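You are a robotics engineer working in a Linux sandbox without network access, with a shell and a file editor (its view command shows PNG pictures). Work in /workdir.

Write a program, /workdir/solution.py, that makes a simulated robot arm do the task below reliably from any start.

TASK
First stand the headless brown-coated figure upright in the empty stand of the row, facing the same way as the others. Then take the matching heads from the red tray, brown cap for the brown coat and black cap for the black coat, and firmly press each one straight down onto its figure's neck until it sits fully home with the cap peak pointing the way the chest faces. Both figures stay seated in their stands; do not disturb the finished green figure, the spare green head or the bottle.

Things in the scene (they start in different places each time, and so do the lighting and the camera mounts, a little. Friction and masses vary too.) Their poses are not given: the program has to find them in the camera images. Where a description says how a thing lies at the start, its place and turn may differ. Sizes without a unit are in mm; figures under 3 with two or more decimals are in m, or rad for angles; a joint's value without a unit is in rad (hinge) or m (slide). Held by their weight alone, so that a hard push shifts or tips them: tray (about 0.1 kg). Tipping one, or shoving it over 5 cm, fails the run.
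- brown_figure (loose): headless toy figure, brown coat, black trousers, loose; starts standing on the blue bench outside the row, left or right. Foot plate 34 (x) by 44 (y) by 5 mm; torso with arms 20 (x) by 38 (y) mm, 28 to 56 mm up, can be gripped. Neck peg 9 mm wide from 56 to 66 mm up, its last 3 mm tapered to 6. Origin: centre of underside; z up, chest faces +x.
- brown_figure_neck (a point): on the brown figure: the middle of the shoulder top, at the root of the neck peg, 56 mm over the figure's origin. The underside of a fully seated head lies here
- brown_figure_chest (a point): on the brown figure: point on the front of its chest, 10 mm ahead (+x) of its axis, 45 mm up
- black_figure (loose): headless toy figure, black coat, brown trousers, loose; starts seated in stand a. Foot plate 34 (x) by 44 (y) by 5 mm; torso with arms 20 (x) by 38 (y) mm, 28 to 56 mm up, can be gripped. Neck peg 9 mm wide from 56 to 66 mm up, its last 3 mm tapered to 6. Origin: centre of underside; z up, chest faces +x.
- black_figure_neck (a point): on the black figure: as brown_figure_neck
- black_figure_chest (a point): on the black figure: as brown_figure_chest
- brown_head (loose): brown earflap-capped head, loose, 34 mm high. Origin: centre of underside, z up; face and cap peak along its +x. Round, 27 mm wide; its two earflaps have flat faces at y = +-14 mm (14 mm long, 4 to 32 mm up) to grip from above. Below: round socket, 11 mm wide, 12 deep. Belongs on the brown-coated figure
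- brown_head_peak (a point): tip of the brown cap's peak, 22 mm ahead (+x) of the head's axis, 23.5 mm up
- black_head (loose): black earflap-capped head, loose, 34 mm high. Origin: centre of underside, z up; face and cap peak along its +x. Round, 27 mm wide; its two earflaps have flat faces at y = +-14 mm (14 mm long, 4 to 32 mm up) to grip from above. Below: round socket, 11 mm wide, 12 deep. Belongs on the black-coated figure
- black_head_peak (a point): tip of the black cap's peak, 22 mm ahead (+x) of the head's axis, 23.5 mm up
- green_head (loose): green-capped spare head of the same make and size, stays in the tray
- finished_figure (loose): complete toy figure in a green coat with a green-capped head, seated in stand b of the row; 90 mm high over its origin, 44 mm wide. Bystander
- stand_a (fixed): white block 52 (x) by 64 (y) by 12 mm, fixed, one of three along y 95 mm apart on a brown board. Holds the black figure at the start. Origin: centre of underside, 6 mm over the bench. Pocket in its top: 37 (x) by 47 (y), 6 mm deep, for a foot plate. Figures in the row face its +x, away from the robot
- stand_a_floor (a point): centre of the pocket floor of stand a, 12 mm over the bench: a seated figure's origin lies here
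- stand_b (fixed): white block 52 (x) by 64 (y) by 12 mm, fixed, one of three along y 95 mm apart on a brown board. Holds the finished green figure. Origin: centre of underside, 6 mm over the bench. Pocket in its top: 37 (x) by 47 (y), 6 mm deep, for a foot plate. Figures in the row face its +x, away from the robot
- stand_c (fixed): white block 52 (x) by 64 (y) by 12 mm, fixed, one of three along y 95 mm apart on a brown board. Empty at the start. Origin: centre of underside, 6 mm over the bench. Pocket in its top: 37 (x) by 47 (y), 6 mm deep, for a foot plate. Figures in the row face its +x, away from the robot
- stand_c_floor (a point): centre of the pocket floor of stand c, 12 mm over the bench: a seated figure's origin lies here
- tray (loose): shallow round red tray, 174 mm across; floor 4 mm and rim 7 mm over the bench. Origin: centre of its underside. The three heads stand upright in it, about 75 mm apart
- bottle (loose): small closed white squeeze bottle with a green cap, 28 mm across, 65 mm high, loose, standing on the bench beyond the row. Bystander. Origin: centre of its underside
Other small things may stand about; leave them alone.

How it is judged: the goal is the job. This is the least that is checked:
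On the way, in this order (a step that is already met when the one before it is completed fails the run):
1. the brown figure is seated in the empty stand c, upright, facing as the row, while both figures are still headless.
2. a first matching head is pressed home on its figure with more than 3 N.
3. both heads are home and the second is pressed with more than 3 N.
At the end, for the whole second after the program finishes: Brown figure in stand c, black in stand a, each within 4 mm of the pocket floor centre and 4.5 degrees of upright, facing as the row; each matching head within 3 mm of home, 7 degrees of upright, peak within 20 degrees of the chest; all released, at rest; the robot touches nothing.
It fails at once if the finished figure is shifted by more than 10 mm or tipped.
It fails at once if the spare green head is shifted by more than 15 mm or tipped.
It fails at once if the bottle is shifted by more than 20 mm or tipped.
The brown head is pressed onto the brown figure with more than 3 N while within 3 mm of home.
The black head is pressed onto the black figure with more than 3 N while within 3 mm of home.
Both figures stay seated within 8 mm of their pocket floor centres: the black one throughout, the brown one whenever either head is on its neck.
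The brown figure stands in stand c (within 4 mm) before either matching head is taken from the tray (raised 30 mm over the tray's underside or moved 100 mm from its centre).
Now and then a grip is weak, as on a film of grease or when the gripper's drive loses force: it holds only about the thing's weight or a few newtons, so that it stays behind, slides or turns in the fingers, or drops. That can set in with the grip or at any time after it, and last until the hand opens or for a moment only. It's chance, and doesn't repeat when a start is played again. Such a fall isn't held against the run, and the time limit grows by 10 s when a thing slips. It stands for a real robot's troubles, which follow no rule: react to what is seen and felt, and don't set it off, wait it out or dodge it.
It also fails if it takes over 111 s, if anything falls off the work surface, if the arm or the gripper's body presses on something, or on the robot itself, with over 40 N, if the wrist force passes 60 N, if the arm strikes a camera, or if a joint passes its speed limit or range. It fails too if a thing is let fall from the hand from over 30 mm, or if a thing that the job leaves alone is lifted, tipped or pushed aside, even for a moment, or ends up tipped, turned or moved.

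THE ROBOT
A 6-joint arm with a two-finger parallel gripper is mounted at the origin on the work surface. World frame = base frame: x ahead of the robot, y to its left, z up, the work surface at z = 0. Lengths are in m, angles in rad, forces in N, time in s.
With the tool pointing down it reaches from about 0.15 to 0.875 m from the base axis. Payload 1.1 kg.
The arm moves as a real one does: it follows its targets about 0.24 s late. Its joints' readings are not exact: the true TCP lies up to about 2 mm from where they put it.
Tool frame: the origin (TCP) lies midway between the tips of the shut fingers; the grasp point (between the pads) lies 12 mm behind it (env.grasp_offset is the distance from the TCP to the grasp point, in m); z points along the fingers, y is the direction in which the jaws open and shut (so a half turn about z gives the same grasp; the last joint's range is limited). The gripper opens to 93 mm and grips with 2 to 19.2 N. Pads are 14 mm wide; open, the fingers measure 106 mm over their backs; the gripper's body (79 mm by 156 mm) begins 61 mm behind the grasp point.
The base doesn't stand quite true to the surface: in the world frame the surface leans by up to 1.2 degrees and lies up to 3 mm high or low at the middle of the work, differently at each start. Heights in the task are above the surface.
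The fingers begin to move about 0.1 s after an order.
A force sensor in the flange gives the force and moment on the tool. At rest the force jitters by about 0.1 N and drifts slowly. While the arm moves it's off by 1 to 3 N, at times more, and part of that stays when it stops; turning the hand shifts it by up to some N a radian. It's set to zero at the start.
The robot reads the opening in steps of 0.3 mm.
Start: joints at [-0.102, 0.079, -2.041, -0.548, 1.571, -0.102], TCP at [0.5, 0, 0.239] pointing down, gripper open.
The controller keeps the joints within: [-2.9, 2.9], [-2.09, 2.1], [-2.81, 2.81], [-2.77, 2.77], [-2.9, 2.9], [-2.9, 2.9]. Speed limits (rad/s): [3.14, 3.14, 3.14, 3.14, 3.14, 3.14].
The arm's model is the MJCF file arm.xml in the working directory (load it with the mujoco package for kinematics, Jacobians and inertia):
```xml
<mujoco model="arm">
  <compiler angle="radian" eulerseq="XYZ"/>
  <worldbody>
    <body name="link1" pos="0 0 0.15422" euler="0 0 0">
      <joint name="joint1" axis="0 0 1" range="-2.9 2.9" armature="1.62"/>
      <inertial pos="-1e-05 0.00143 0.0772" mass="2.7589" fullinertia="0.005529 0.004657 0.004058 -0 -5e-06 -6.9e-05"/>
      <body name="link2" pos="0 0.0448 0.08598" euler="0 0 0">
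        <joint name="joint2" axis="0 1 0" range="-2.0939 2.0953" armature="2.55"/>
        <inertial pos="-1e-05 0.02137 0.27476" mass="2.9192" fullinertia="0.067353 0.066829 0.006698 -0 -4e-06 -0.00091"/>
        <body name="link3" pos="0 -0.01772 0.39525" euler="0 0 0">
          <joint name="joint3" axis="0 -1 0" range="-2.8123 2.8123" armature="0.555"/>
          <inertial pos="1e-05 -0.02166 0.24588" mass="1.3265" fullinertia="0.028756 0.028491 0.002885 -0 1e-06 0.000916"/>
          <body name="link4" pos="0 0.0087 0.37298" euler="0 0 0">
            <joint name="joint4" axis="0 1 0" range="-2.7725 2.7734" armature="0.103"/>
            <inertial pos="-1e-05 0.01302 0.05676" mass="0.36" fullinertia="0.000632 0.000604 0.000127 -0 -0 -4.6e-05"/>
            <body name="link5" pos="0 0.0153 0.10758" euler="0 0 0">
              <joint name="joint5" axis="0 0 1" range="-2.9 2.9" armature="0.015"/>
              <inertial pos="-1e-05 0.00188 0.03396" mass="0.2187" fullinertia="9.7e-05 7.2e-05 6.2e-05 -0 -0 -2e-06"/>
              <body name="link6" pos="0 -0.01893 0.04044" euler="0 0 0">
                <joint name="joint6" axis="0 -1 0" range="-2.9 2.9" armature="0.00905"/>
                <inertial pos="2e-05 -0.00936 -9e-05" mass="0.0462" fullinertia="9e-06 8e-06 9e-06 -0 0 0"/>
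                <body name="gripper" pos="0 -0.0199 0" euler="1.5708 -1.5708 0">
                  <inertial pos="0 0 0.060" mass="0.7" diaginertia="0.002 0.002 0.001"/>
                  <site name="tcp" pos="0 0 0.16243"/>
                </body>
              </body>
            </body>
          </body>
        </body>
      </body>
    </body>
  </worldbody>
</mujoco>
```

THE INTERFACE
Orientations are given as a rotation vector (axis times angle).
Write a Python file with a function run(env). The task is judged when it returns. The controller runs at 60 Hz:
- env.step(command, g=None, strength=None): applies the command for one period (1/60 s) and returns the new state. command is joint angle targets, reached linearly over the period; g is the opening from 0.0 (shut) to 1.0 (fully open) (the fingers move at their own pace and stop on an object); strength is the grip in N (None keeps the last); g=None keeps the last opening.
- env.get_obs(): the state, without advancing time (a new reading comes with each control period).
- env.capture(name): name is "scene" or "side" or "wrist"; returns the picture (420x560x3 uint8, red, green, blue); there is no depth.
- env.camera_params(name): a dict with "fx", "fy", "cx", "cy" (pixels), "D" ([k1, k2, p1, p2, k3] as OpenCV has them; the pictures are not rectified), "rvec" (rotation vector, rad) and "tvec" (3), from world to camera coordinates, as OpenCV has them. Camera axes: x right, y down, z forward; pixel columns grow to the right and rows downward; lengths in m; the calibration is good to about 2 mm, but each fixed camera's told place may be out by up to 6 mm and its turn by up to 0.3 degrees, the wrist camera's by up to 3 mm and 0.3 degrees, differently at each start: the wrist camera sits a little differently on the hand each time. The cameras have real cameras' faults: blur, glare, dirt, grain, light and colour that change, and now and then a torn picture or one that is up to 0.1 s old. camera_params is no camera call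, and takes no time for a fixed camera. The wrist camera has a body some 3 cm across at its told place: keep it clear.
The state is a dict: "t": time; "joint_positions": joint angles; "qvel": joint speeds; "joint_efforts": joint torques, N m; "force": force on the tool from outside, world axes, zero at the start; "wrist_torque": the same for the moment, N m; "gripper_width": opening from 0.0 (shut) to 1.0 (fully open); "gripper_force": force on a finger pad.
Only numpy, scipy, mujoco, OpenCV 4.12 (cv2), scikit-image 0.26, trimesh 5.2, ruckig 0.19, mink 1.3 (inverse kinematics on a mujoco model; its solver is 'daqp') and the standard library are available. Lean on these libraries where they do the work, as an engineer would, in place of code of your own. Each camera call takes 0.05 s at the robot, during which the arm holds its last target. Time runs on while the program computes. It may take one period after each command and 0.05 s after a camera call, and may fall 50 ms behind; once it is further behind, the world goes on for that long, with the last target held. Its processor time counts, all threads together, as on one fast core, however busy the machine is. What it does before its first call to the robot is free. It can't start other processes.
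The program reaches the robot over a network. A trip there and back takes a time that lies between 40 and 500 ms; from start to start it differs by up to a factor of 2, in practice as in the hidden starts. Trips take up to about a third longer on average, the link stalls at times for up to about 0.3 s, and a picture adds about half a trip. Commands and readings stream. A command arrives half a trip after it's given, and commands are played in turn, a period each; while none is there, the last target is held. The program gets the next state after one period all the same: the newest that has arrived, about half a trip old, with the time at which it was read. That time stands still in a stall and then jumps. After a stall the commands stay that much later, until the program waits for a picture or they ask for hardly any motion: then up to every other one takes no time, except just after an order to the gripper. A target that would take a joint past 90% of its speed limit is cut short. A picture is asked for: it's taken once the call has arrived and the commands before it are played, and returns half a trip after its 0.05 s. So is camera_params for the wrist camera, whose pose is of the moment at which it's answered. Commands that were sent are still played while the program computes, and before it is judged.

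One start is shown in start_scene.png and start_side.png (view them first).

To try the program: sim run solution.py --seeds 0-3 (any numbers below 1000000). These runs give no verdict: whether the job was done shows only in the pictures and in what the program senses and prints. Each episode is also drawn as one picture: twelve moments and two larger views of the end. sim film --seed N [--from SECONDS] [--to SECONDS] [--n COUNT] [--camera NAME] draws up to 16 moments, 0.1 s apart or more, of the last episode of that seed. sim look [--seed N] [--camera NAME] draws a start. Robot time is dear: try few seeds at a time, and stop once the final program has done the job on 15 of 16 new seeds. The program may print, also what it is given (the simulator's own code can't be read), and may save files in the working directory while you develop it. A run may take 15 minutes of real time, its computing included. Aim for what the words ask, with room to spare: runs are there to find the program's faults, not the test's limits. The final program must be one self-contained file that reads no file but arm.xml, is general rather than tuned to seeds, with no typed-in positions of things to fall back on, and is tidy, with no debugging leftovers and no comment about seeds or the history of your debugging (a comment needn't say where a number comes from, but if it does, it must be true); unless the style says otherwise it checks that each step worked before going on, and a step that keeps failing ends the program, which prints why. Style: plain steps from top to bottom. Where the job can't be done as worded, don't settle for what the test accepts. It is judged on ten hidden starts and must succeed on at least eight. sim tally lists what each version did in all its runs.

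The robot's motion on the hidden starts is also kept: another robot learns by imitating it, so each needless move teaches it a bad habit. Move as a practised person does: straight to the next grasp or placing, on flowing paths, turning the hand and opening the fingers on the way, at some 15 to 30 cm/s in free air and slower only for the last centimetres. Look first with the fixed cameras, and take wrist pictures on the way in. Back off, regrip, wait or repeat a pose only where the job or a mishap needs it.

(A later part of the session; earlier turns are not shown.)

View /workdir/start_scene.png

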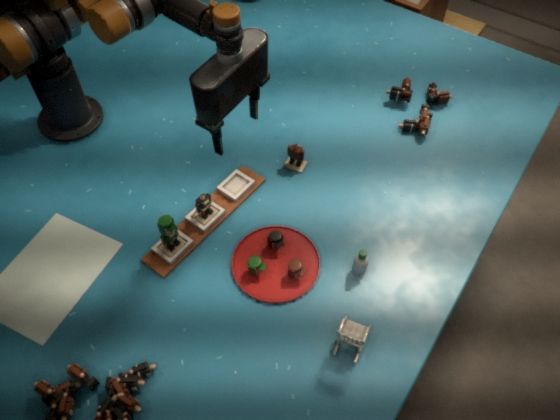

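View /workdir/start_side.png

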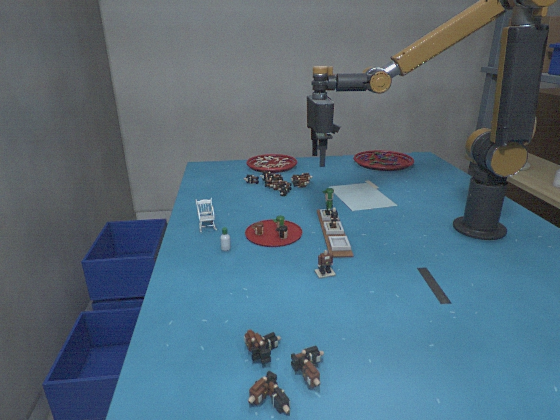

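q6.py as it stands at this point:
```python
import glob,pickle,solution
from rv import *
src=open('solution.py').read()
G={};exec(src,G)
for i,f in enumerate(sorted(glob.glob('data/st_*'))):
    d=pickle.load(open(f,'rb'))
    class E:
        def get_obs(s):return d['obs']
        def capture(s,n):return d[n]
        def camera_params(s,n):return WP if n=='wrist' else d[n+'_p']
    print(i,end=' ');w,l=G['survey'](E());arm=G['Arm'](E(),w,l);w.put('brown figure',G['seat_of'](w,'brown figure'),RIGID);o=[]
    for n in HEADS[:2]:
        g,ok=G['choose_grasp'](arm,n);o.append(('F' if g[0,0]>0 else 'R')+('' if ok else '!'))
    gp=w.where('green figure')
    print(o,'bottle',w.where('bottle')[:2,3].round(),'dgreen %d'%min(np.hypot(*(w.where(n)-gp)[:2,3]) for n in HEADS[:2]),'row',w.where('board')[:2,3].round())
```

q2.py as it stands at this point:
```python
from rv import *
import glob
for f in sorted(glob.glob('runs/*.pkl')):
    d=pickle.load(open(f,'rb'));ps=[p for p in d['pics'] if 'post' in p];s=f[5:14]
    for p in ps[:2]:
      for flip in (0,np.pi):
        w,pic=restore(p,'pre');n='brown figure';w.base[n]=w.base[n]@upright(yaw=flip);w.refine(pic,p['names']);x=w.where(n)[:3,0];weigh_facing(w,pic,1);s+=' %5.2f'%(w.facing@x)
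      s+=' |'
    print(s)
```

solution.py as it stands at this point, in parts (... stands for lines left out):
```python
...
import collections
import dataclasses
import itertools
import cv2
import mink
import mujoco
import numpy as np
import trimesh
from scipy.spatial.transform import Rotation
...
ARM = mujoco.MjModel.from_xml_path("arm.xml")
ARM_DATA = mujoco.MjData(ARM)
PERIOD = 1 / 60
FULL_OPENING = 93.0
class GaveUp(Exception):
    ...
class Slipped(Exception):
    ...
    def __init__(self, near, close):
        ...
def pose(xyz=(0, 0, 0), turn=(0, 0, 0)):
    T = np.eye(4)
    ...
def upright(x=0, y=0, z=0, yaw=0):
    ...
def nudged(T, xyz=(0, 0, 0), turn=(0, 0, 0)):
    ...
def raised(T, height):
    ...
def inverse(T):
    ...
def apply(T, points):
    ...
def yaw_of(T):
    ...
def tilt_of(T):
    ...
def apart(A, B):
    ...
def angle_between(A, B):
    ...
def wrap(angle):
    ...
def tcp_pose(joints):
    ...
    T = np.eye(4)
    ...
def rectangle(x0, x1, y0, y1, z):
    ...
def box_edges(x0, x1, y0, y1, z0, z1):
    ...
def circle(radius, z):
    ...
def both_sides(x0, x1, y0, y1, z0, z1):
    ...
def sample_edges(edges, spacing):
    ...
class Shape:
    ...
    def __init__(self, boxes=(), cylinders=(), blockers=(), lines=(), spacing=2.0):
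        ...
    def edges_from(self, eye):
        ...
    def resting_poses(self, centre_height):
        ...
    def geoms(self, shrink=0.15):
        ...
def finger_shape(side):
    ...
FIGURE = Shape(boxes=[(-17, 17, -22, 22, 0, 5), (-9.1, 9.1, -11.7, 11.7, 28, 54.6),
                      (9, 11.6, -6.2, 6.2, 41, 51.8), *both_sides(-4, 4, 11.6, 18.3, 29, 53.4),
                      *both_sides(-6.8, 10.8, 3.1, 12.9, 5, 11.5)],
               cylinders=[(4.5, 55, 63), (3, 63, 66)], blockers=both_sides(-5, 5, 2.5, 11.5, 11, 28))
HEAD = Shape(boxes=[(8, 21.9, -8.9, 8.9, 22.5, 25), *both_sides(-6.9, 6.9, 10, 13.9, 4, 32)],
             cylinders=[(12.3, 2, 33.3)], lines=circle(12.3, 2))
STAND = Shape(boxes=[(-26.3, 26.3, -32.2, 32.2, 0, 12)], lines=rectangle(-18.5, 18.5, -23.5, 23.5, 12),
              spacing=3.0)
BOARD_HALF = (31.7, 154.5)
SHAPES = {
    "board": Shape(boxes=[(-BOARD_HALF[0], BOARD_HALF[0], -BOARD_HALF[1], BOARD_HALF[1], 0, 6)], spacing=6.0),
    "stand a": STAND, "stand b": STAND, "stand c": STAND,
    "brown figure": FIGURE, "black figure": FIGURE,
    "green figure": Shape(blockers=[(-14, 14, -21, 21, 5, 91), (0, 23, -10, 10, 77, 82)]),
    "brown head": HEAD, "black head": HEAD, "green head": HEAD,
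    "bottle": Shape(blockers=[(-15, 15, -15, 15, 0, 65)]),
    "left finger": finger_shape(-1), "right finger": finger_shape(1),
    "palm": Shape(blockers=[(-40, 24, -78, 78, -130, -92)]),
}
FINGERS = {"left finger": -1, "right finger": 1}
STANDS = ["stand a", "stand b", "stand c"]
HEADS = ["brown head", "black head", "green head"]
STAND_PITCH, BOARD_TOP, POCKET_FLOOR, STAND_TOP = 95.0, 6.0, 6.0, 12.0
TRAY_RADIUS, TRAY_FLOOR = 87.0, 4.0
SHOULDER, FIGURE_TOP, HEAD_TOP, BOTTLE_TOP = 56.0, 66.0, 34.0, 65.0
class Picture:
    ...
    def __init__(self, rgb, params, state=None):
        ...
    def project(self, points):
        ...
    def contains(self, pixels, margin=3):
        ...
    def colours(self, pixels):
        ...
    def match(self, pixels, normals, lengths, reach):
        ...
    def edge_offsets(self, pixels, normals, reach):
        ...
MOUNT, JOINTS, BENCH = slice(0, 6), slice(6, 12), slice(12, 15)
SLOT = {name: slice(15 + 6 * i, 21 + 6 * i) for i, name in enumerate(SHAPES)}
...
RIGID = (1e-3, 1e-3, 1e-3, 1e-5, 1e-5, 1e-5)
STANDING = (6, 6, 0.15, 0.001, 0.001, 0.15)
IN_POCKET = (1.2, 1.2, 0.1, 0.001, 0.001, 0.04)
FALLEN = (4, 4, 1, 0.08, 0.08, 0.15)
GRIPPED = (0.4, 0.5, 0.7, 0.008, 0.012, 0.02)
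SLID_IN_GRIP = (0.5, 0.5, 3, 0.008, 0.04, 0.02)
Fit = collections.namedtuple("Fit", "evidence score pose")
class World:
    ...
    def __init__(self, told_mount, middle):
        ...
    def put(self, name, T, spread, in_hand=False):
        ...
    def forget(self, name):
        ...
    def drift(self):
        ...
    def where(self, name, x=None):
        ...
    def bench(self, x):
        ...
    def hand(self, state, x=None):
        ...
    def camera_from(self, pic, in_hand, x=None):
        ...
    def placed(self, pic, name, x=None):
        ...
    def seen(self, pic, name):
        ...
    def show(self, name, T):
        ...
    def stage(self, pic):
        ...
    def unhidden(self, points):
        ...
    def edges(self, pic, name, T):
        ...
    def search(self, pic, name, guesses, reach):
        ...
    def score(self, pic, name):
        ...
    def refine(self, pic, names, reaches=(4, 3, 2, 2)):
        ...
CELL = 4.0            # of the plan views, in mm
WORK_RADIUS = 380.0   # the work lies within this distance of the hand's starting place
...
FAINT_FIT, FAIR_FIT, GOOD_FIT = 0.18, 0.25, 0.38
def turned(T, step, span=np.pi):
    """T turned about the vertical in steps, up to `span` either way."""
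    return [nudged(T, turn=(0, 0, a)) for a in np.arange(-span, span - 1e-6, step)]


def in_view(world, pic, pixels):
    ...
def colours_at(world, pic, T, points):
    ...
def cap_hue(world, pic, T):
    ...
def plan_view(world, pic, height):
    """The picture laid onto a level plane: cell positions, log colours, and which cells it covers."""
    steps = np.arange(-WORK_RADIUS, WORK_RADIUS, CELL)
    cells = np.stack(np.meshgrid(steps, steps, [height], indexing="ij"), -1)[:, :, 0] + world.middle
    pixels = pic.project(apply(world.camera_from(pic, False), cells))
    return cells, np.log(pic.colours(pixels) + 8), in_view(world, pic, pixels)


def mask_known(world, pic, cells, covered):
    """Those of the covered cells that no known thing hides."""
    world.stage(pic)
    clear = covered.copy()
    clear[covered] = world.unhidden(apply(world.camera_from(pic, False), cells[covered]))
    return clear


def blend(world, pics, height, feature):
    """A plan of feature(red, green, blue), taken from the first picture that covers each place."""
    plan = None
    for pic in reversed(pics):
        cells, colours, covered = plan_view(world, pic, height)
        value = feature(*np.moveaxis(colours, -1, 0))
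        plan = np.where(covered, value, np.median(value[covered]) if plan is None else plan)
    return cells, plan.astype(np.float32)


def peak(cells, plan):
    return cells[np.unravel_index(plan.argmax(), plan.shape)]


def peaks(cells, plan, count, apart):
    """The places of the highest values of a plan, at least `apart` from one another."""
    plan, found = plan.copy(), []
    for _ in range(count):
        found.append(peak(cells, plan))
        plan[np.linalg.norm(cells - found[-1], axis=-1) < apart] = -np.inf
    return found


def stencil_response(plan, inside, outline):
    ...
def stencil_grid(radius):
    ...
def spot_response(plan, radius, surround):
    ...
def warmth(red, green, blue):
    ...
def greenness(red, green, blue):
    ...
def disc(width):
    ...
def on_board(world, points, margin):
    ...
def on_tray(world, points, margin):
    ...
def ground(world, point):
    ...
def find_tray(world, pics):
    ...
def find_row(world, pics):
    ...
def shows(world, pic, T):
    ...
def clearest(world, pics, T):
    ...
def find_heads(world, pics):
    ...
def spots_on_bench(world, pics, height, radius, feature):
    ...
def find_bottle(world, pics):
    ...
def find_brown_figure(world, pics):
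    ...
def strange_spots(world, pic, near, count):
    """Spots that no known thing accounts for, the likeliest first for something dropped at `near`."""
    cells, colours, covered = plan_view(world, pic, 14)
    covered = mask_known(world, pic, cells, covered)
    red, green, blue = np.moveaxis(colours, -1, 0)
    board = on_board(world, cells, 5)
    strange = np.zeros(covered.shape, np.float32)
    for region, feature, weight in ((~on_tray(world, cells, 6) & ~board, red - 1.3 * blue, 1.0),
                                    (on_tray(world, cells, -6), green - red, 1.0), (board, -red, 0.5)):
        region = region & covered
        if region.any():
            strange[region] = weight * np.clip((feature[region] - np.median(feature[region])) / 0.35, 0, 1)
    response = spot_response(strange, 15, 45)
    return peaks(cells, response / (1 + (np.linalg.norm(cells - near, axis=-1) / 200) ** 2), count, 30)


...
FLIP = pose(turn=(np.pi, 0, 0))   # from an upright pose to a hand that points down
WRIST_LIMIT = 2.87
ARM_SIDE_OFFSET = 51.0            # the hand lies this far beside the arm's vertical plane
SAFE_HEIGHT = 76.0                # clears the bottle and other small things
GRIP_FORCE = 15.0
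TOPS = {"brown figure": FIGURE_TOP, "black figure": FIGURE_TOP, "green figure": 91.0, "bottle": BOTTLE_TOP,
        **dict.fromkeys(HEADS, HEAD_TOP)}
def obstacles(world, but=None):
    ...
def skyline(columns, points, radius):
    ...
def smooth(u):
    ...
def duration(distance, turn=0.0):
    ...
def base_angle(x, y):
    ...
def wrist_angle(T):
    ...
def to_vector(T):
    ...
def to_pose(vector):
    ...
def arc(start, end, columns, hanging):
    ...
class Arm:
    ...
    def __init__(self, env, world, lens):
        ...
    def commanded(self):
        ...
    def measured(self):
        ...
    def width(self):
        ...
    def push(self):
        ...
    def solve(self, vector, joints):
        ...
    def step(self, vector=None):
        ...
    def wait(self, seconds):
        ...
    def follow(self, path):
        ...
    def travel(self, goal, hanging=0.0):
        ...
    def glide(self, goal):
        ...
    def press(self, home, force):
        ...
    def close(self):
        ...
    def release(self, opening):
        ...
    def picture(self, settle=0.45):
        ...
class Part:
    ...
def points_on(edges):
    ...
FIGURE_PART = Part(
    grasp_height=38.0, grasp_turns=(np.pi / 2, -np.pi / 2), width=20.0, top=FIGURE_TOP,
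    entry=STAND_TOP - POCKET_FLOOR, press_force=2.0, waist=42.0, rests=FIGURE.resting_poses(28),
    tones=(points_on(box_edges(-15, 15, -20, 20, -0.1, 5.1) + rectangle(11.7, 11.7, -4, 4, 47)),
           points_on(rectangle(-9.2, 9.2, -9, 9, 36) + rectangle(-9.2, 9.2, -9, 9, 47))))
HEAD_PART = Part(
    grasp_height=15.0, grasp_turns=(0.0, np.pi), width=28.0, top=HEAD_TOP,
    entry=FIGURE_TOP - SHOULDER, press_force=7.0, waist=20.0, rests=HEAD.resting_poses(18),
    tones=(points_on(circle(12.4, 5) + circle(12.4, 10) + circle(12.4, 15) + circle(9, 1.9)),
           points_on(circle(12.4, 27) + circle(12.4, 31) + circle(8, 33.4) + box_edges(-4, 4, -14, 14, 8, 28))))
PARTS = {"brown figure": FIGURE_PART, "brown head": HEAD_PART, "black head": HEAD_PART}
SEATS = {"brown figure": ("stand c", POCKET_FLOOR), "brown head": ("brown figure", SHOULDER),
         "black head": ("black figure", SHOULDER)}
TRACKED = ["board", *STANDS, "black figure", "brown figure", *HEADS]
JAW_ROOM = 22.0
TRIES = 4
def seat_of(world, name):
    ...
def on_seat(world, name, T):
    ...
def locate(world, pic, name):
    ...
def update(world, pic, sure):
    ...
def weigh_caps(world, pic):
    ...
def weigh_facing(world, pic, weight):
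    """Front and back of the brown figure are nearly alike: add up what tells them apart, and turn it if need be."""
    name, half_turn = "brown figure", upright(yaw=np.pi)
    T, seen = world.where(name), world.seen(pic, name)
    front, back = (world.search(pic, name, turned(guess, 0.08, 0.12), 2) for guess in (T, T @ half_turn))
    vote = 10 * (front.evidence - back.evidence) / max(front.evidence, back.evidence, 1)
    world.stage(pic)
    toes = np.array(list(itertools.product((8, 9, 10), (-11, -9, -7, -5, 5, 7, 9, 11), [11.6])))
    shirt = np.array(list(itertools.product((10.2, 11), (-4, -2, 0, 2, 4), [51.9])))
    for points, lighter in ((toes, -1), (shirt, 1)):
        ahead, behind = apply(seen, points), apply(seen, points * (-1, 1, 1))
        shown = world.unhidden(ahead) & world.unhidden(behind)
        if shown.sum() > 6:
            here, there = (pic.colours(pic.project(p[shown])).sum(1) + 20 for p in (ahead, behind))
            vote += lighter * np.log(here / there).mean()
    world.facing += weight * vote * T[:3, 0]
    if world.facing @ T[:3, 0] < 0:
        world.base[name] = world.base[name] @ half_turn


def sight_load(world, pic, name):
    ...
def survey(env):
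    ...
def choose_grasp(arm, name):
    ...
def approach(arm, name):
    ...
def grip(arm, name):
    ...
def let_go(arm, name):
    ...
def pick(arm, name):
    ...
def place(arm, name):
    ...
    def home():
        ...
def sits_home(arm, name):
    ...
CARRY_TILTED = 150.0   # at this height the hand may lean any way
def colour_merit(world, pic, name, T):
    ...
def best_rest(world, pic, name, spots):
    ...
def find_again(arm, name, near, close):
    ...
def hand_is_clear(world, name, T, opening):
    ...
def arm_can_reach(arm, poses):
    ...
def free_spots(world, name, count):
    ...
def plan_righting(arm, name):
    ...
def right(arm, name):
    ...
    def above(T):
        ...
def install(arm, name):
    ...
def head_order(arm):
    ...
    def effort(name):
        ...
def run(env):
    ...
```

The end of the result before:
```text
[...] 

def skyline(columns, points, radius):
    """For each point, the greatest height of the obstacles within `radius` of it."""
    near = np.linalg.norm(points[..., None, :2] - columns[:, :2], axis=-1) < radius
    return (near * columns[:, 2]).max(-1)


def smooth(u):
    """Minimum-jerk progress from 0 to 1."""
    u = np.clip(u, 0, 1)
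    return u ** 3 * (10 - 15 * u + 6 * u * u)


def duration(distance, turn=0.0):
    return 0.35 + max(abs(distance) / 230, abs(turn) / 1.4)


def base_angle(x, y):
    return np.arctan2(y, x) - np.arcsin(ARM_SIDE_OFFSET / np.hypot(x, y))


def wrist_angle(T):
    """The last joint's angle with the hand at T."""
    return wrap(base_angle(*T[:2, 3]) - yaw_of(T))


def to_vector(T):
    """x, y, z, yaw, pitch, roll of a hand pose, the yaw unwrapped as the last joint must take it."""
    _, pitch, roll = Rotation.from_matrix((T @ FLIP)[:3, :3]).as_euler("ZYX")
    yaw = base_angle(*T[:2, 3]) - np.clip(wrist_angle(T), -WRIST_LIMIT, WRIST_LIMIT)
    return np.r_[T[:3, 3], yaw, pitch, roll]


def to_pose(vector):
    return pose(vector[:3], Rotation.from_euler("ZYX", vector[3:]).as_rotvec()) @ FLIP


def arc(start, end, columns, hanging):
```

```bash
cd /workdir; python - <<'E'
s=open('solution.py').read()
def rep(a,b):
    global s
    assert a in s,a
    s=s.replace(a,b)
rep("    return [nudged(T, turn=(0, 0, a)) for a in np.arange(-span, span - 1e-6, step)]","    count = round(span / step)\n    return [nudged(T, turn=(0, 0, k * step)) for k in range(-count, count + 1)]")
rep("turned(guess, 0.08, 0.12)","turned(guess, 0.06, 0.06)")
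a=s.index("def mask_known");b=s.index("def blend(");s=s[:a]+s[b:]
rep("    covered = mask_known(world, pic, cells, covered)\n","    world.stage(pic)\n    covered[covered] = world.unhidden(apply(world.camera_from(pic, False), cells[covered]))\n")
rep("def peaks(cells, plan, count, apart):","def peaks(cells, plan, count, spacing):");rep("at least `apart` from","at least `spacing` from");rep("axis=-1) < apart]","axis=-1) < spacing]")
rep("\n\n\n\n","\n\n\n") if "\n\n\n\n" in s else None
open('solution.py','w').write(s)
E
OMP_NUM_THREADS=1 python q6.py | head -4; OMP_NUM_THREADS=1 python q2.py | head -12; sed -n '/^def arc/,$p' solution.py | sed -n '165,620p'
```

```text
0 ['F', 'F'] bottle [763.   8.] dgreen 154 row [462.  90.]
1 ['F', 'F'] bottle [723. -24.] dgreen 141 row [466.  25.]
2 ['F', 'F'] bottle [739.  20.] dgreen 292 row [468.  -0.]
3 ['F', 'R'] bottle [663.  84.] dgreen 266 row [417. -90.]
219648530  0.92 -0.92 |  1.23 -1.35 |
219648827  1.32 -1.18 |  1.76 -1.79 |
219820790  0.26 -0.07 |  1.46 -1.45 |
219821756  0.71 -0.76 |  1.89 -1.87 |
219822621  1.93 -1.86 |  2.20 -2.08 |
219822859  0.81 -1.03 |  1.40 -1.36 |
219906119  1.02 -0.98 |  1.89 -1.69 |
219944317  2.04 -2.13 |  1.55 -1.16 |
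219959018  0.84 -0.78 |  2.08 -1.98 |
219962588  1.28 -1.24 |  2.01 -1.97 |
220709016 -0.91  0.82 |  1.49 -1.52 |
220734766  1.02 -0.98 |  2.19 -2.11 |
    press_force: float
    waist: float          # the height at which to grip it when it has toppled
    rests: list           # the ways it can lie
    tones: tuple          # points on its light surfaces and on its dark ones


def points_on(edges):
    return sample_edges(edges, 4.0)[0]


# The figure is gripped by chest and back, a head by its earflaps.
FIGURE_PART = Part(
    grasp_height=38.0, grasp_turns=(np.pi / 2, -np.pi / 2), width=20.0, top=FIGURE_TOP,
    entry=STAND_TOP - POCKET_FLOOR, press_force=2.0, waist=42.0, rests=FIGURE.resting_poses(28),
    tones=(points_on(box_edges(-15, 15, -20, 20, -0.1, 5.1) + rectangle(11.7, 11.7, -4, 4, 47)),
           points_on(rectangle(-9.2, 9.2, -9, 9, 36) + rectangle(-9.2, 9.2, -9, 9, 47))))
HEAD_PART = Part(
    grasp_height=15.0, grasp_turns=(0.0, np.pi), width=28.0, top=HEAD_TOP,
    entry=FIGURE_TOP - SHOULDER, press_force=7.0, waist=20.0, rests=HEAD.resting_poses(18),
    tones=(points_on(circle(12.4, 5) + circle(12.4, 10) + circle(12.4, 15) + circle(9, 1.9)),
           points_on(circle(12.4, 27) + circle(12.4, 31) + circle(8, 33.4) + box_edges(-4, 4, -14, 14, 8, 28))))
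PARTS = {"brown figure": FIGURE_PART, "brown head": HEAD_PART, "black head": HEAD_PART}
SEATS = {"brown figure": ("stand c", POCKET_FLOOR), "brown head": ("brown figure", SHOULDER),
         "black head": ("black figure", SHOULDER)}
TRACKED = ["board", *STANDS, "black figure", "brown figure", *HEADS]
JAW_ROOM = 22.0
TRIES = 4


def seat_of(world, name):
    """The pose that a part has when it is home."""
    support, height = SEATS[name]
    return world.where(support) @ upright(z=height)


def on_seat(world, name, T):
    seat = seat_of(world, name)
    return apart(T, seat) < 2.5 and angle_between(T, seat) < 0.2


def locate(world, pic, name):
    """Search for a standing thing, turned any way; start its estimate afresh if that was off."""
    expected = world.where(name)
    fit = world.search(pic, name, turned(expected, np.pi / 15), 15)
    if fit.score > GOOD_FIT:
        world.well_seen.add(name)
    if apart(fit.pose, expected) < 2.5 and angle_between(fit.pose, expected) < 0.15:
        return fit.score > FAINT_FIT
    if fit.score > FAIR_FIT:
        world.put(name, fit.pose, STANDING)
    return fit.score > FAIR_FIT


def update(world, pic, sure):
    """Refine the things that are sure to be where expected, and any others that look it."""
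    names = list(sure)
    for name in TRACKED:
        if name in sure or name in world.in_hand:
            continue
        if name in HEADS and name not in world.well_seen:
            if not (shows(world, pic, world.where(name)) and locate(world, pic, name)):
                continue
        if world.search(pic, name, [world.where(name)], 2).score > GOOD_FIT:
            names.append(name)
    world.refine(pic, names)


def weigh_caps(world, pic):
    """Glare can make the brown cap look grey: add another sight of the caps, and swap the two if need be."""
    brown, black = HEADS[:2]
    poses = {name: world.where(name) for name in (brown, black)}
    if not all(on_tray(world, T[:3, 3], 0) and tilt_of(T) < 0.1 for T in poses.values()):
        return
    for name, T in poses.items():
        if shows(world, pic, T):
            world.hues[name].append(cap_hue(world, pic, T))
    if np.mean(world.hues[brown]) > np.mean(world.hues[black]):
        world.hues[brown], world.hues[black] = world.hues[black], world.hues[brown]
        world.put(brown, poses[black], STANDING)
        world.put(black, poses[brown], STANDING)


def weigh_facing(world, pic, weight):
    """Front and back of the brown figure are nearly alike: add up what tells them apart, and turn it if need be."""
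    name, half_turn = "brown figure", upright(yaw=np.pi)
    T, seen = world.where(name), world.seen(pic, name)
    front, back = (world.search(pic, name, turned(guess, 0.06, 0.06), 2) for guess in (T, T @ half_turn))
    vote = 10 * (front.evidence - back.evidence) / max(front.evidence, back.evidence, 1)
    world.stage(pic)
    toes = np.array(list(itertools.product((8, 9, 10), (-11, -9, -7, -5, 5, 7, 9, 11), [11.6])))
    shirt = np.array(list(itertools.product((10.2, 11), (-4, -2, 0, 2, 4), [51.9])))
    for points, lighter in ((toes, -1), (shirt, 1)):
        ahead, behind = apply(seen, points), apply(seen, points * (-1, 1, 1))
        shown = world.unhidden(ahead) & world.unhidden(behind)
        if shown.sum() > 6:
            here, there = (pic.colours(pic.project(p[shown])).sum(1) + 20 for p in (ahead, behind))
            vote += lighter * np.log(here / there).mean()
    world.facing += weight * vote * T[:3, 0]
    if world.facing @ T[:3, 0] < 0:
        world.base[name] = world.base[name] @ half_turn


def sight_load(world, pic, name):
    """Find the part in the fingers, where it may have slid or turned. Returns whether it was found."""
    expected = world.where(name)
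    fit = world.search(pic, name, [expected], 6)
    if fit.score > FAIR_FIT + 0.05 and apart(fit.pose, expected) < 1:
        return True
    pads, fits = pose((0, 0, -6)), []
    for pitch in (0, -0.12, 0.12, -0.25, 0.25, -0.4, 0.4):
        swing = pads @ pose(turn=(0, pitch, 0)) @ inverse(pads)
        fit = world.search(pic, name, [swing @ raised(expected, slide) for slide in np.arange(-9, 26, 1.5)], 0)
        fits.append(fit._replace(evidence=fit.evidence * (1 - 0.4 * abs(pitch))))
    fit = max(fits, key=lambda fit: fit.evidence)
    if fit.score > FAIR_FIT:
        world.put(name, fit.pose, SLID_IN_GRIP, in_hand=True)
    return fit.score > FAIR_FIT


def survey(env):
    """Find everything from the starting pose. Returns the world and the wrist camera's lens."""
    for _ in range(TRIES):
        scene = Picture(env.capture("scene"), env.camera_params("scene"))
        rgb, lens = env.capture("wrist"), env.camera_params("wrist")
        wrist = Picture(rgb, lens, env.get_obs())
        hand = tcp_pose(wrist.state["joint_positions"])
        world = World(inverse(wrist.told @ hand), hand[:3, 3])
        world.refine(wrist, FINGERS, (24, 16, 8, 4, 2, 2))   # the fingers show how the camera really sits
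        for find in (find_tray, find_row, find_heads, find_bottle, find_brown_figure):
            find(world, [wrist, scene])
        loose = [name for name in ("brown figure", *HEADS) if shows(world, wrist, world.where(name))]
        world.refine(wrist, ["board", *STANDS, "black figure", *loose])
        world.well_seen = {name for name in loose if world.score(wrist, name) > GOOD_FIT + 0.05}
        if "brown figure" in loose:
            weigh_facing(world, wrist, 0.5)
        if min(world.score(wrist, name) for name in (*FINGERS, "board", *STANDS)) > GOOD_FIT:
            return world, lens
    raise GaveUp("the row and the fingers could not be made out in the first pictures")


# ------------------------------------------------------------------ picking and placing

def choose_grasp(arm, name):
    """The hand's pose on the part that needs least turning, and whether it can take the part home."""
    part, T = PARTS[name], arm.world.where(name)
    options = []
    for turn in part.grasp_turns:
        grasp = upright(z=part.grasp_height, yaw=turn) @ FLIP
        now, pick, place = (wrist_angle(p) for p in (arm.commanded(), T @ grasp, seat_of(arm.world, name) @ grasp))
        out_of_range = [abs(angle) > WRIST_LIMIT + 0.03 for angle in (pick, place)]
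        options.append((out_of_range, abs(pick - now) + abs(place - pick) + 0.5 * abs(place), grasp))
    out_of_range, _, grasp = min(options, key=lambda option: option[:2])
    return grasp, not any(out_of_range)


def approach(arm, name):
    """Go above a standing part with the fingers open, and find it exactly."""
    world, part = arm.world, PARTS[name]
    arm.opening = part.width + JAW_ROOM
    for _ in range(TRIES):
        hover = world.where(name) @ choose_grasp(arm, name)[0]
        hover[2, 3] = max(SAFE_HEIGHT + 2, world.where(name)[2, 3] + part.top + 20)
        arm.travel(hover)
        pic = arm.picture()
        if locate(world, pic, name):
            update(world, pic, [name])
            if part is FIGURE_PART:
                weigh_facing(world, pic, 1.0)
            weigh_caps(world, pic)
            goal = world.where(name) @ choose_grasp(arm, name)[0]
            if np.hypot(*(goal - hover)[:2, 3]) < 15 and angle_between(goal, hover) < 0.5:
                return
    raise Slipped(arm.commanded(), close=True)


def grip(arm, name):
    """Move onto a standing part and close the fingers on it."""
    world, grasp = arm.world, choose_grasp(arm, name)[0]
    arm.glide(world.where(name) @ grasp)
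    arm.wait(0.2)
    arm.close()
    if abs(arm.width() - PARTS[name].width) > 4:
        arm.holding = False
        raise Slipped(arm.commanded(), close=True)
    # The pads centre the part and square it to the jaws; only its place along them is as it was.
    along, _, depth = (inverse(arm.measured()) @ world.where(name))[:3, 3]
    held = inverse(grasp)
    held[:3, 3] = along, 0, depth
    world.put(name, held, GRIPPED, in_hand=True)


def let_go(arm, name):
    arm.world.put(name, arm.measured() @ arm.world.where(name), STANDING)
    arm.release(min(arm.width() + JAW_ROOM, FULL_OPENING))


def pick(arm, name):
    approach(arm, name)
    if not choose_grasp(arm, name)[1]:
        # No grasp suits both ends within the last joint's range: turn the part where it stands first.
        grip(arm, name)
        start = arm.commanded()
        goal = nudged(start, turn=(0, 0, np.copysign(0.8, yaw_of(start))))
        arm.glide(raised(start, 4))
        arm.glide(raised(goal, 4))
        arm.press(goal, 2.0)
        let_go(arm, name)
        approach(arm, name)
    grip(arm, name)


def place(arm, name):
    """Carry the held part above its seat, sight both, and press it in. Returns whether the push was firm."""
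    world, part, support = arm.world, PARTS[name], SEATS[name][0]

    def home():
        return seat_of(world, name) @ inverse(world.where(name))

    caught = np.inf
    for attempt in range(TRIES + 2):
        hover = raised(home(), 50)
        arm.travel(hover, hanging=world.where(name)[2, 3] + 10)   # with room for the part to slide
        pic = arm.picture()
        sighted = [name] if sight_load(world, pic, name) else []
        if world.search(pic, support, [world.where(support)], 4).score > FAIR_FIT:
            sighted.append(support)
        if len(sighted) < 2 and attempt == 0:   # one more picture; after that, earlier ones and touch must do
            continue
        update(world, pic, sighted)
        if angle_between(home(), hover) > 0.2:
            continue
        met, firm = arm.press(home(), part.press_force)
        # Stopping twice at one height, each time freshly sighted, means that it hangs lower than it looks.
        if met < part.entry - 2 or abs(met - caught) < 1:
            return firm
        print(f"the {name} stopped {met:.1f} mm short of home; sighting it again")
        caught = met
        world.put(name, world.where(name), SLID_IN_GRIP, in_hand=True)
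    raise GaveUp(f"the {name} would not go onto the {support}")


def sits_home(arm, name):
    """Check with a picture, the open fingers still around it, that the part sits on its seat."""
    world = arm.world
    for settle in (0.15, 0.0):
        pic = arm.picture(settle)
        fit = world.search(pic, name, turned(seat_of(world, name), 0.15, 0.6), 12)
        if fit.score > FAINT_FIT and on_seat(world, name, fit.pose):
            world.put(name, seat_of(world, name), IN_POCKET)
            update(world, pic, [name])
            return True
    return False


# ------------------------------------------------------------------ after a mishap

CARRY_TILTED = 150.0   # at this height the hand may lean any way


def colour_merit(world, pic, name, T):
    """About 1, more if the part's light and dark surfaces would lie right at T, less if bench would show through."""
    seen = world.camera_from(pic, False) @ T
    world.show(name, seen)
    light, dark = (apply(seen, points) for points in PARTS[name].tones)
    light, dark = (np.log(pic.colours(pic.project(points)) + 8)[world.unhidden(points)] for points in (light, dark))
    contrast = np.clip(light.mean() - dark.mean(), -0.4, 0.4) if min(len(light), len(dark)) > 3 else 0
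    around = np.log(pic.rgb[::8, ::8].reshape(-1, 3) + 8)
    around = around[np.argsort(around[:, 0] - around[:, 2])[:len(around) // 2]]   # the bluer half: bench
    red, _, blue = (np.vstack([light, dark]) - np.median(around, axis=0)).T
    unlike_bench = (red - blue > 0.15) | (blue < -0.6)
    return (1 + 0.4 * contrast) * unlike_bench.sum() / max(len(red), 1)


def best_rest(world, pic, name, spots):
    """The best fit of a part, lying any way, at the first of the spots that has a clear one."""
    fits = []
    for spot in spots:
        reach = int((5 + 0.3 * PARTS[name].top) * pic.focal[0] / apply(world.camera_from(pic, False), spot)[2])
        floor = upright(*spot[:2], ground(world, spot))
        for rest, side in itertools.product(PARTS[name].rests, (0, np.pi)):
            guesses = [T @ upright(yaw=side) @ rest for T in turned(floor, np.pi / 12, np.pi / 2)]
            rough = world.search(pic, name, guesses, reach).pose
            centre = pose(apply(rough, (0, 0, PARTS[name].top / 2)))
            fit = world.search(pic, name, [T @ inverse(centre) @ rough for T in turned(centre, 0.07, 0.14)], 2)
            merit = colour_merit(world, pic, name, fit.pose)
            fits.append(Fit(fit.evidence * merit, fit.score * merit, fit.pose))
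        best = max(fits, key=lambda fit: fit.evidence)
        if best.score > GOOD_FIT:
            break
    return best


def find_again(arm, name, near, close):
    """Find a part somewhere below the hand pose `near`: from high up unless `close`, and last from just above it."""
    world, spot = arm.world, near[:3, 3] * (1, 1, 0)
    world.forget(name)
    world.facing[:] = 0
    arm.opening = PARTS[name].width + JAW_ROOM
    for _ in range(TRIES + 2):
        view = upright(*spot[:2], 0, yaw_of(near))
        height = max(SAFE_HEIGHT + 2, PARTS[name].top + 20, skyline(obstacles(world), spot, 58) + 35)
        arm.travel(view @ (upright(z=height) if close else upright(-50, 0, 210)) @ FLIP)
        pic = arm.picture()
        seated = world.search(pic, name, turned(seat_of(world, name), np.pi / 15), 3)
        fit = best_rest(world, pic, name, strange_spots(world, pic, spot, 2 if close else 4))
        if fit.score < GOOD_FIT and not close:
            scene = Picture(arm.env.capture("scene"), arm.env.camera_params("scene"))
            fit = max(fit, best_rest(world, scene, name, strange_spots(world, scene, spot, 3)), key=lambda f: f.score)
        fit = max(fit, seated, key=lambda f: f.evidence)
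        centre = apply(fit.pose, (0, 0, PARTS[name].top / 2))
        if close and fit.score > FAIR_FIT + 0.08 and np.hypot(*(centre - spot)[:2]) < 30:
            world.put(name, fit.pose, STANDING if tilt_of(fit.pose) < 0.1 else FALLEN)
            update(world, pic, [name])
            return
        if fit.score > FAIR_FIT + 0.05:
            spot, close = centre, True
        else:
            close = not close
    raise GaveUp(f"the {name} could not be found again")


def hand_is_clear(world, name, T, opening):
    """Whether fingers, palm and wrist camera keep off the surfaces and off all things but `name`."""
    fingers = itertools.product((-7, 7), (-opening / 2 - 7, opening / 2 + 7), (0, -20, -45))
    palm = itertools.product((-40, 0, 40), np.linspace(-78, 78, 7), (-73, -105, -140))
    camera = itertools.product((63, 95), (-15, 15), (-127, -157))
    for points, radius in ((apply(T, list(fingers)), 26), (apply(T, [*palm, *camera]), 32)):
        if (points[:, 2] < skyline(obstacles(world, name), points, radius) + 1).any():
            return False
        if any(point[2] < ground(world, point) + 1 for point in points[points[:, 2] < 20]):
            return False
    return True


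def arm_can_reach(arm, poses):
    """Whether the joints can take the hand through the poses, the wrist staying off all things at each."""
    joints, start = arm.joints, to_vector(arm.commanded())
    for T in poses:
        for vector in np.linspace(start, to_vector(T), 12)[1:]:
            joints = arm.solve(vector, joints)
        reached, start = arm.world.hand({"joint_positions": joints}), vector
        wrist = np.array([ARM_DATA.body(link).xpos * 1000 for link in ("link4", "link5", "link6")])
        if apart(reached, T) > 1 or angle_between(reached, T) > 0.02:
            return False
        if (wrist[:, 2] < skyline(obstacles(arm.world), wrist, 80) + 55).any():
            return False
    return True


def free_spots(world, name, count):
    """Places on the bare bench, near the part and well away from everything else."""
    steps = np.arange(-220, 221, 20)
    cells = np.stack(np.meshgrid(steps, steps, [0]), -1)[:, :, 0] + world.middle
    room = np.linalg.norm(cells[..., None, :2] - obstacles(world, name)[:, :2], axis=-1).min(-1)
    merit = np.minimum(room, 150) - 0.2 * np.linalg.norm(cells - world.where(name)[:3, 3], axis=-1)
    merit[on_board(world, cells, 50) | on_tray(world, cells, 45)] = -np.inf
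    merit[np.linalg.norm(cells - world.middle, axis=-1) > 220] = -np.inf
    return peaks(cells, merit, count, 70)


def plan_righting(arm, name):
    """Where to grip a toppled part and where to set it down: the two hand poses and the jaw opening.

    The hand leans one way to grip and the other way to set down. A part that is upside down is first
    laid flat; one that lies where the hand has no room to lean is first moved into the open.
    """
    world, part, T = arm.world, PARTS[name], arm.world.where(name)
    tilt = tilt_of(T)
    jaw = np.cross(T[:3, 0 if tilt > 2.9 else 2], (0, 0, 1))
    jaw /= np.linalg.norm(jaw)
    angle = tilt if tilt < 2.1 else tilt - np.pi / 2
    points = SHAPES[name].points
    waist = apply(T, (0, 0, part.waist))
    across = (apply(T, points[abs(points[:, 2] - part.waist) < 12]) - waist) @ jaw
    waist += jaw * (across.max() + across.min()) / 2
    opening = np.ptp(across) + 12
    spots = free_spots(world, name, 3)
    rightings = [(share * angle, angle) for share in (0.5, 0.4, 0.6, 0.33)]
    for lean, turn in rightings + [(lean, 0) for lean in (0, 0.35, -0.35, -0.7)]:
        grips = [nudged(upright(*waist, np.arctan2(jaw[1], jaw[0]) + side) @ FLIP, turn=-lean * jaw) @ pose((0, 0, 5))
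                 for side in (np.pi / 2, -np.pi / 2)]
        for take in sorted(grips, key=lambda grip: abs(wrist_angle(grip))):
            if not (hand_is_clear(world, name, take, opening) and arm_can_reach(arm, [take])):
                continue
            for spin, spot in itertools.product(sorted(np.arange(-5, 7) * np.pi / 6, key=abs), spots):
                rest = nudged(nudged(T, turn=turn * jaw), turn=(0, 0, spin))
                rest = nudged(rest, spot - (*apply(rest, (0, 0, part.waist))[:2], apply(rest, points)[:, 2].min()))
                leave = rest @ inverse(T) @ take
                if turn == 0 and rest[:2, 2] @ spot[:2] < 0:   # the hand leans best from beyond the part
                    continue
                if hand_is_clear(world, name, leave, opening) and arm_can_reach(arm, [take, leave]):
                    return take, leave, opening
    raise GaveUp(f"the {name} lies where the hand cannot get at it")


def right(arm, name):
    """Turn a toppled part toward upright, and look how it stands."""
    def above(T):
        return raised(T, CARRY_TILTED - T[2, 3])

    world = arm.world
    take, leave, arm.opening = plan_righting(arm, name)
    arm.travel(above(take))
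    arm.glide(take)
    arm.wait(0.3)
    arm.close()
    world.put(name, inverse(take) @ world.where(name), SLID_IN_GRIP, in_hand=True)
    arm.travel(above(leave), hanging=CARRY_TILTED - 50)
    arm.press(leave, 2.0)
    let_go(arm, name)
    arm.wait(0.2)
    arm.glide(raised(leave, PARTS[name].top + 15))
    find_again(arm, name, leave, close=True)


# ------------------------------------------------------------------ the job

def install(arm, name):
    """Bring one part home, taking it again if it slips or does not end up there."""
    world, part = arm.world, PARTS[name]
    for _ in range(2 * TRIES):
        T = world.where(name)
        try:
            if tilt_of(T) > 0.4:
                print(f"the {name} has toppled; righting it")
                right(arm, name)
                continue
            if on_seat(world, name, T):   # there, but not yet pressed firmly
                if arm.measured()[2, 3] > T[2, 3] + part.top:
                    approach(arm, name)
                grip(arm, name)
                firm = arm.press(arm.commanded(), part.press_force)[1]
            else:
                pick(arm, name)
                firm = place(arm, name)
            let_go(arm, name)
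            if not sits_home(arm, name):
                print(f"the {name} does not sit home; looking for it")
                find_again(arm, name, arm.commanded(), close=True)
            elif firm or part is FIGURE_PART:
                print(f"the {name} is home")
                return
            else:
                print(f"the fingers slid on the {name}; gripping and pressing it again")
        except Slipped as slip:
            print(f"the {name} is not in the fingers; looking for it")
            find_again(arm, name, slip.near, slip.close)
    raise GaveUp(f"the {name} kept failing to reach its place")


def head_order(arm):
    """First the head that needs less turning of the hand, unless only the other has been seen well."""
    def effort(name):
        grasp = arm.world.where(name) @ choose_grasp(arm, name)[0]
        turn = abs(wrist_angle(grasp) - wrist_angle(arm.commanded())) - abs(wrist_angle(grasp))
        return name not in arm.world.well_seen, turn
```

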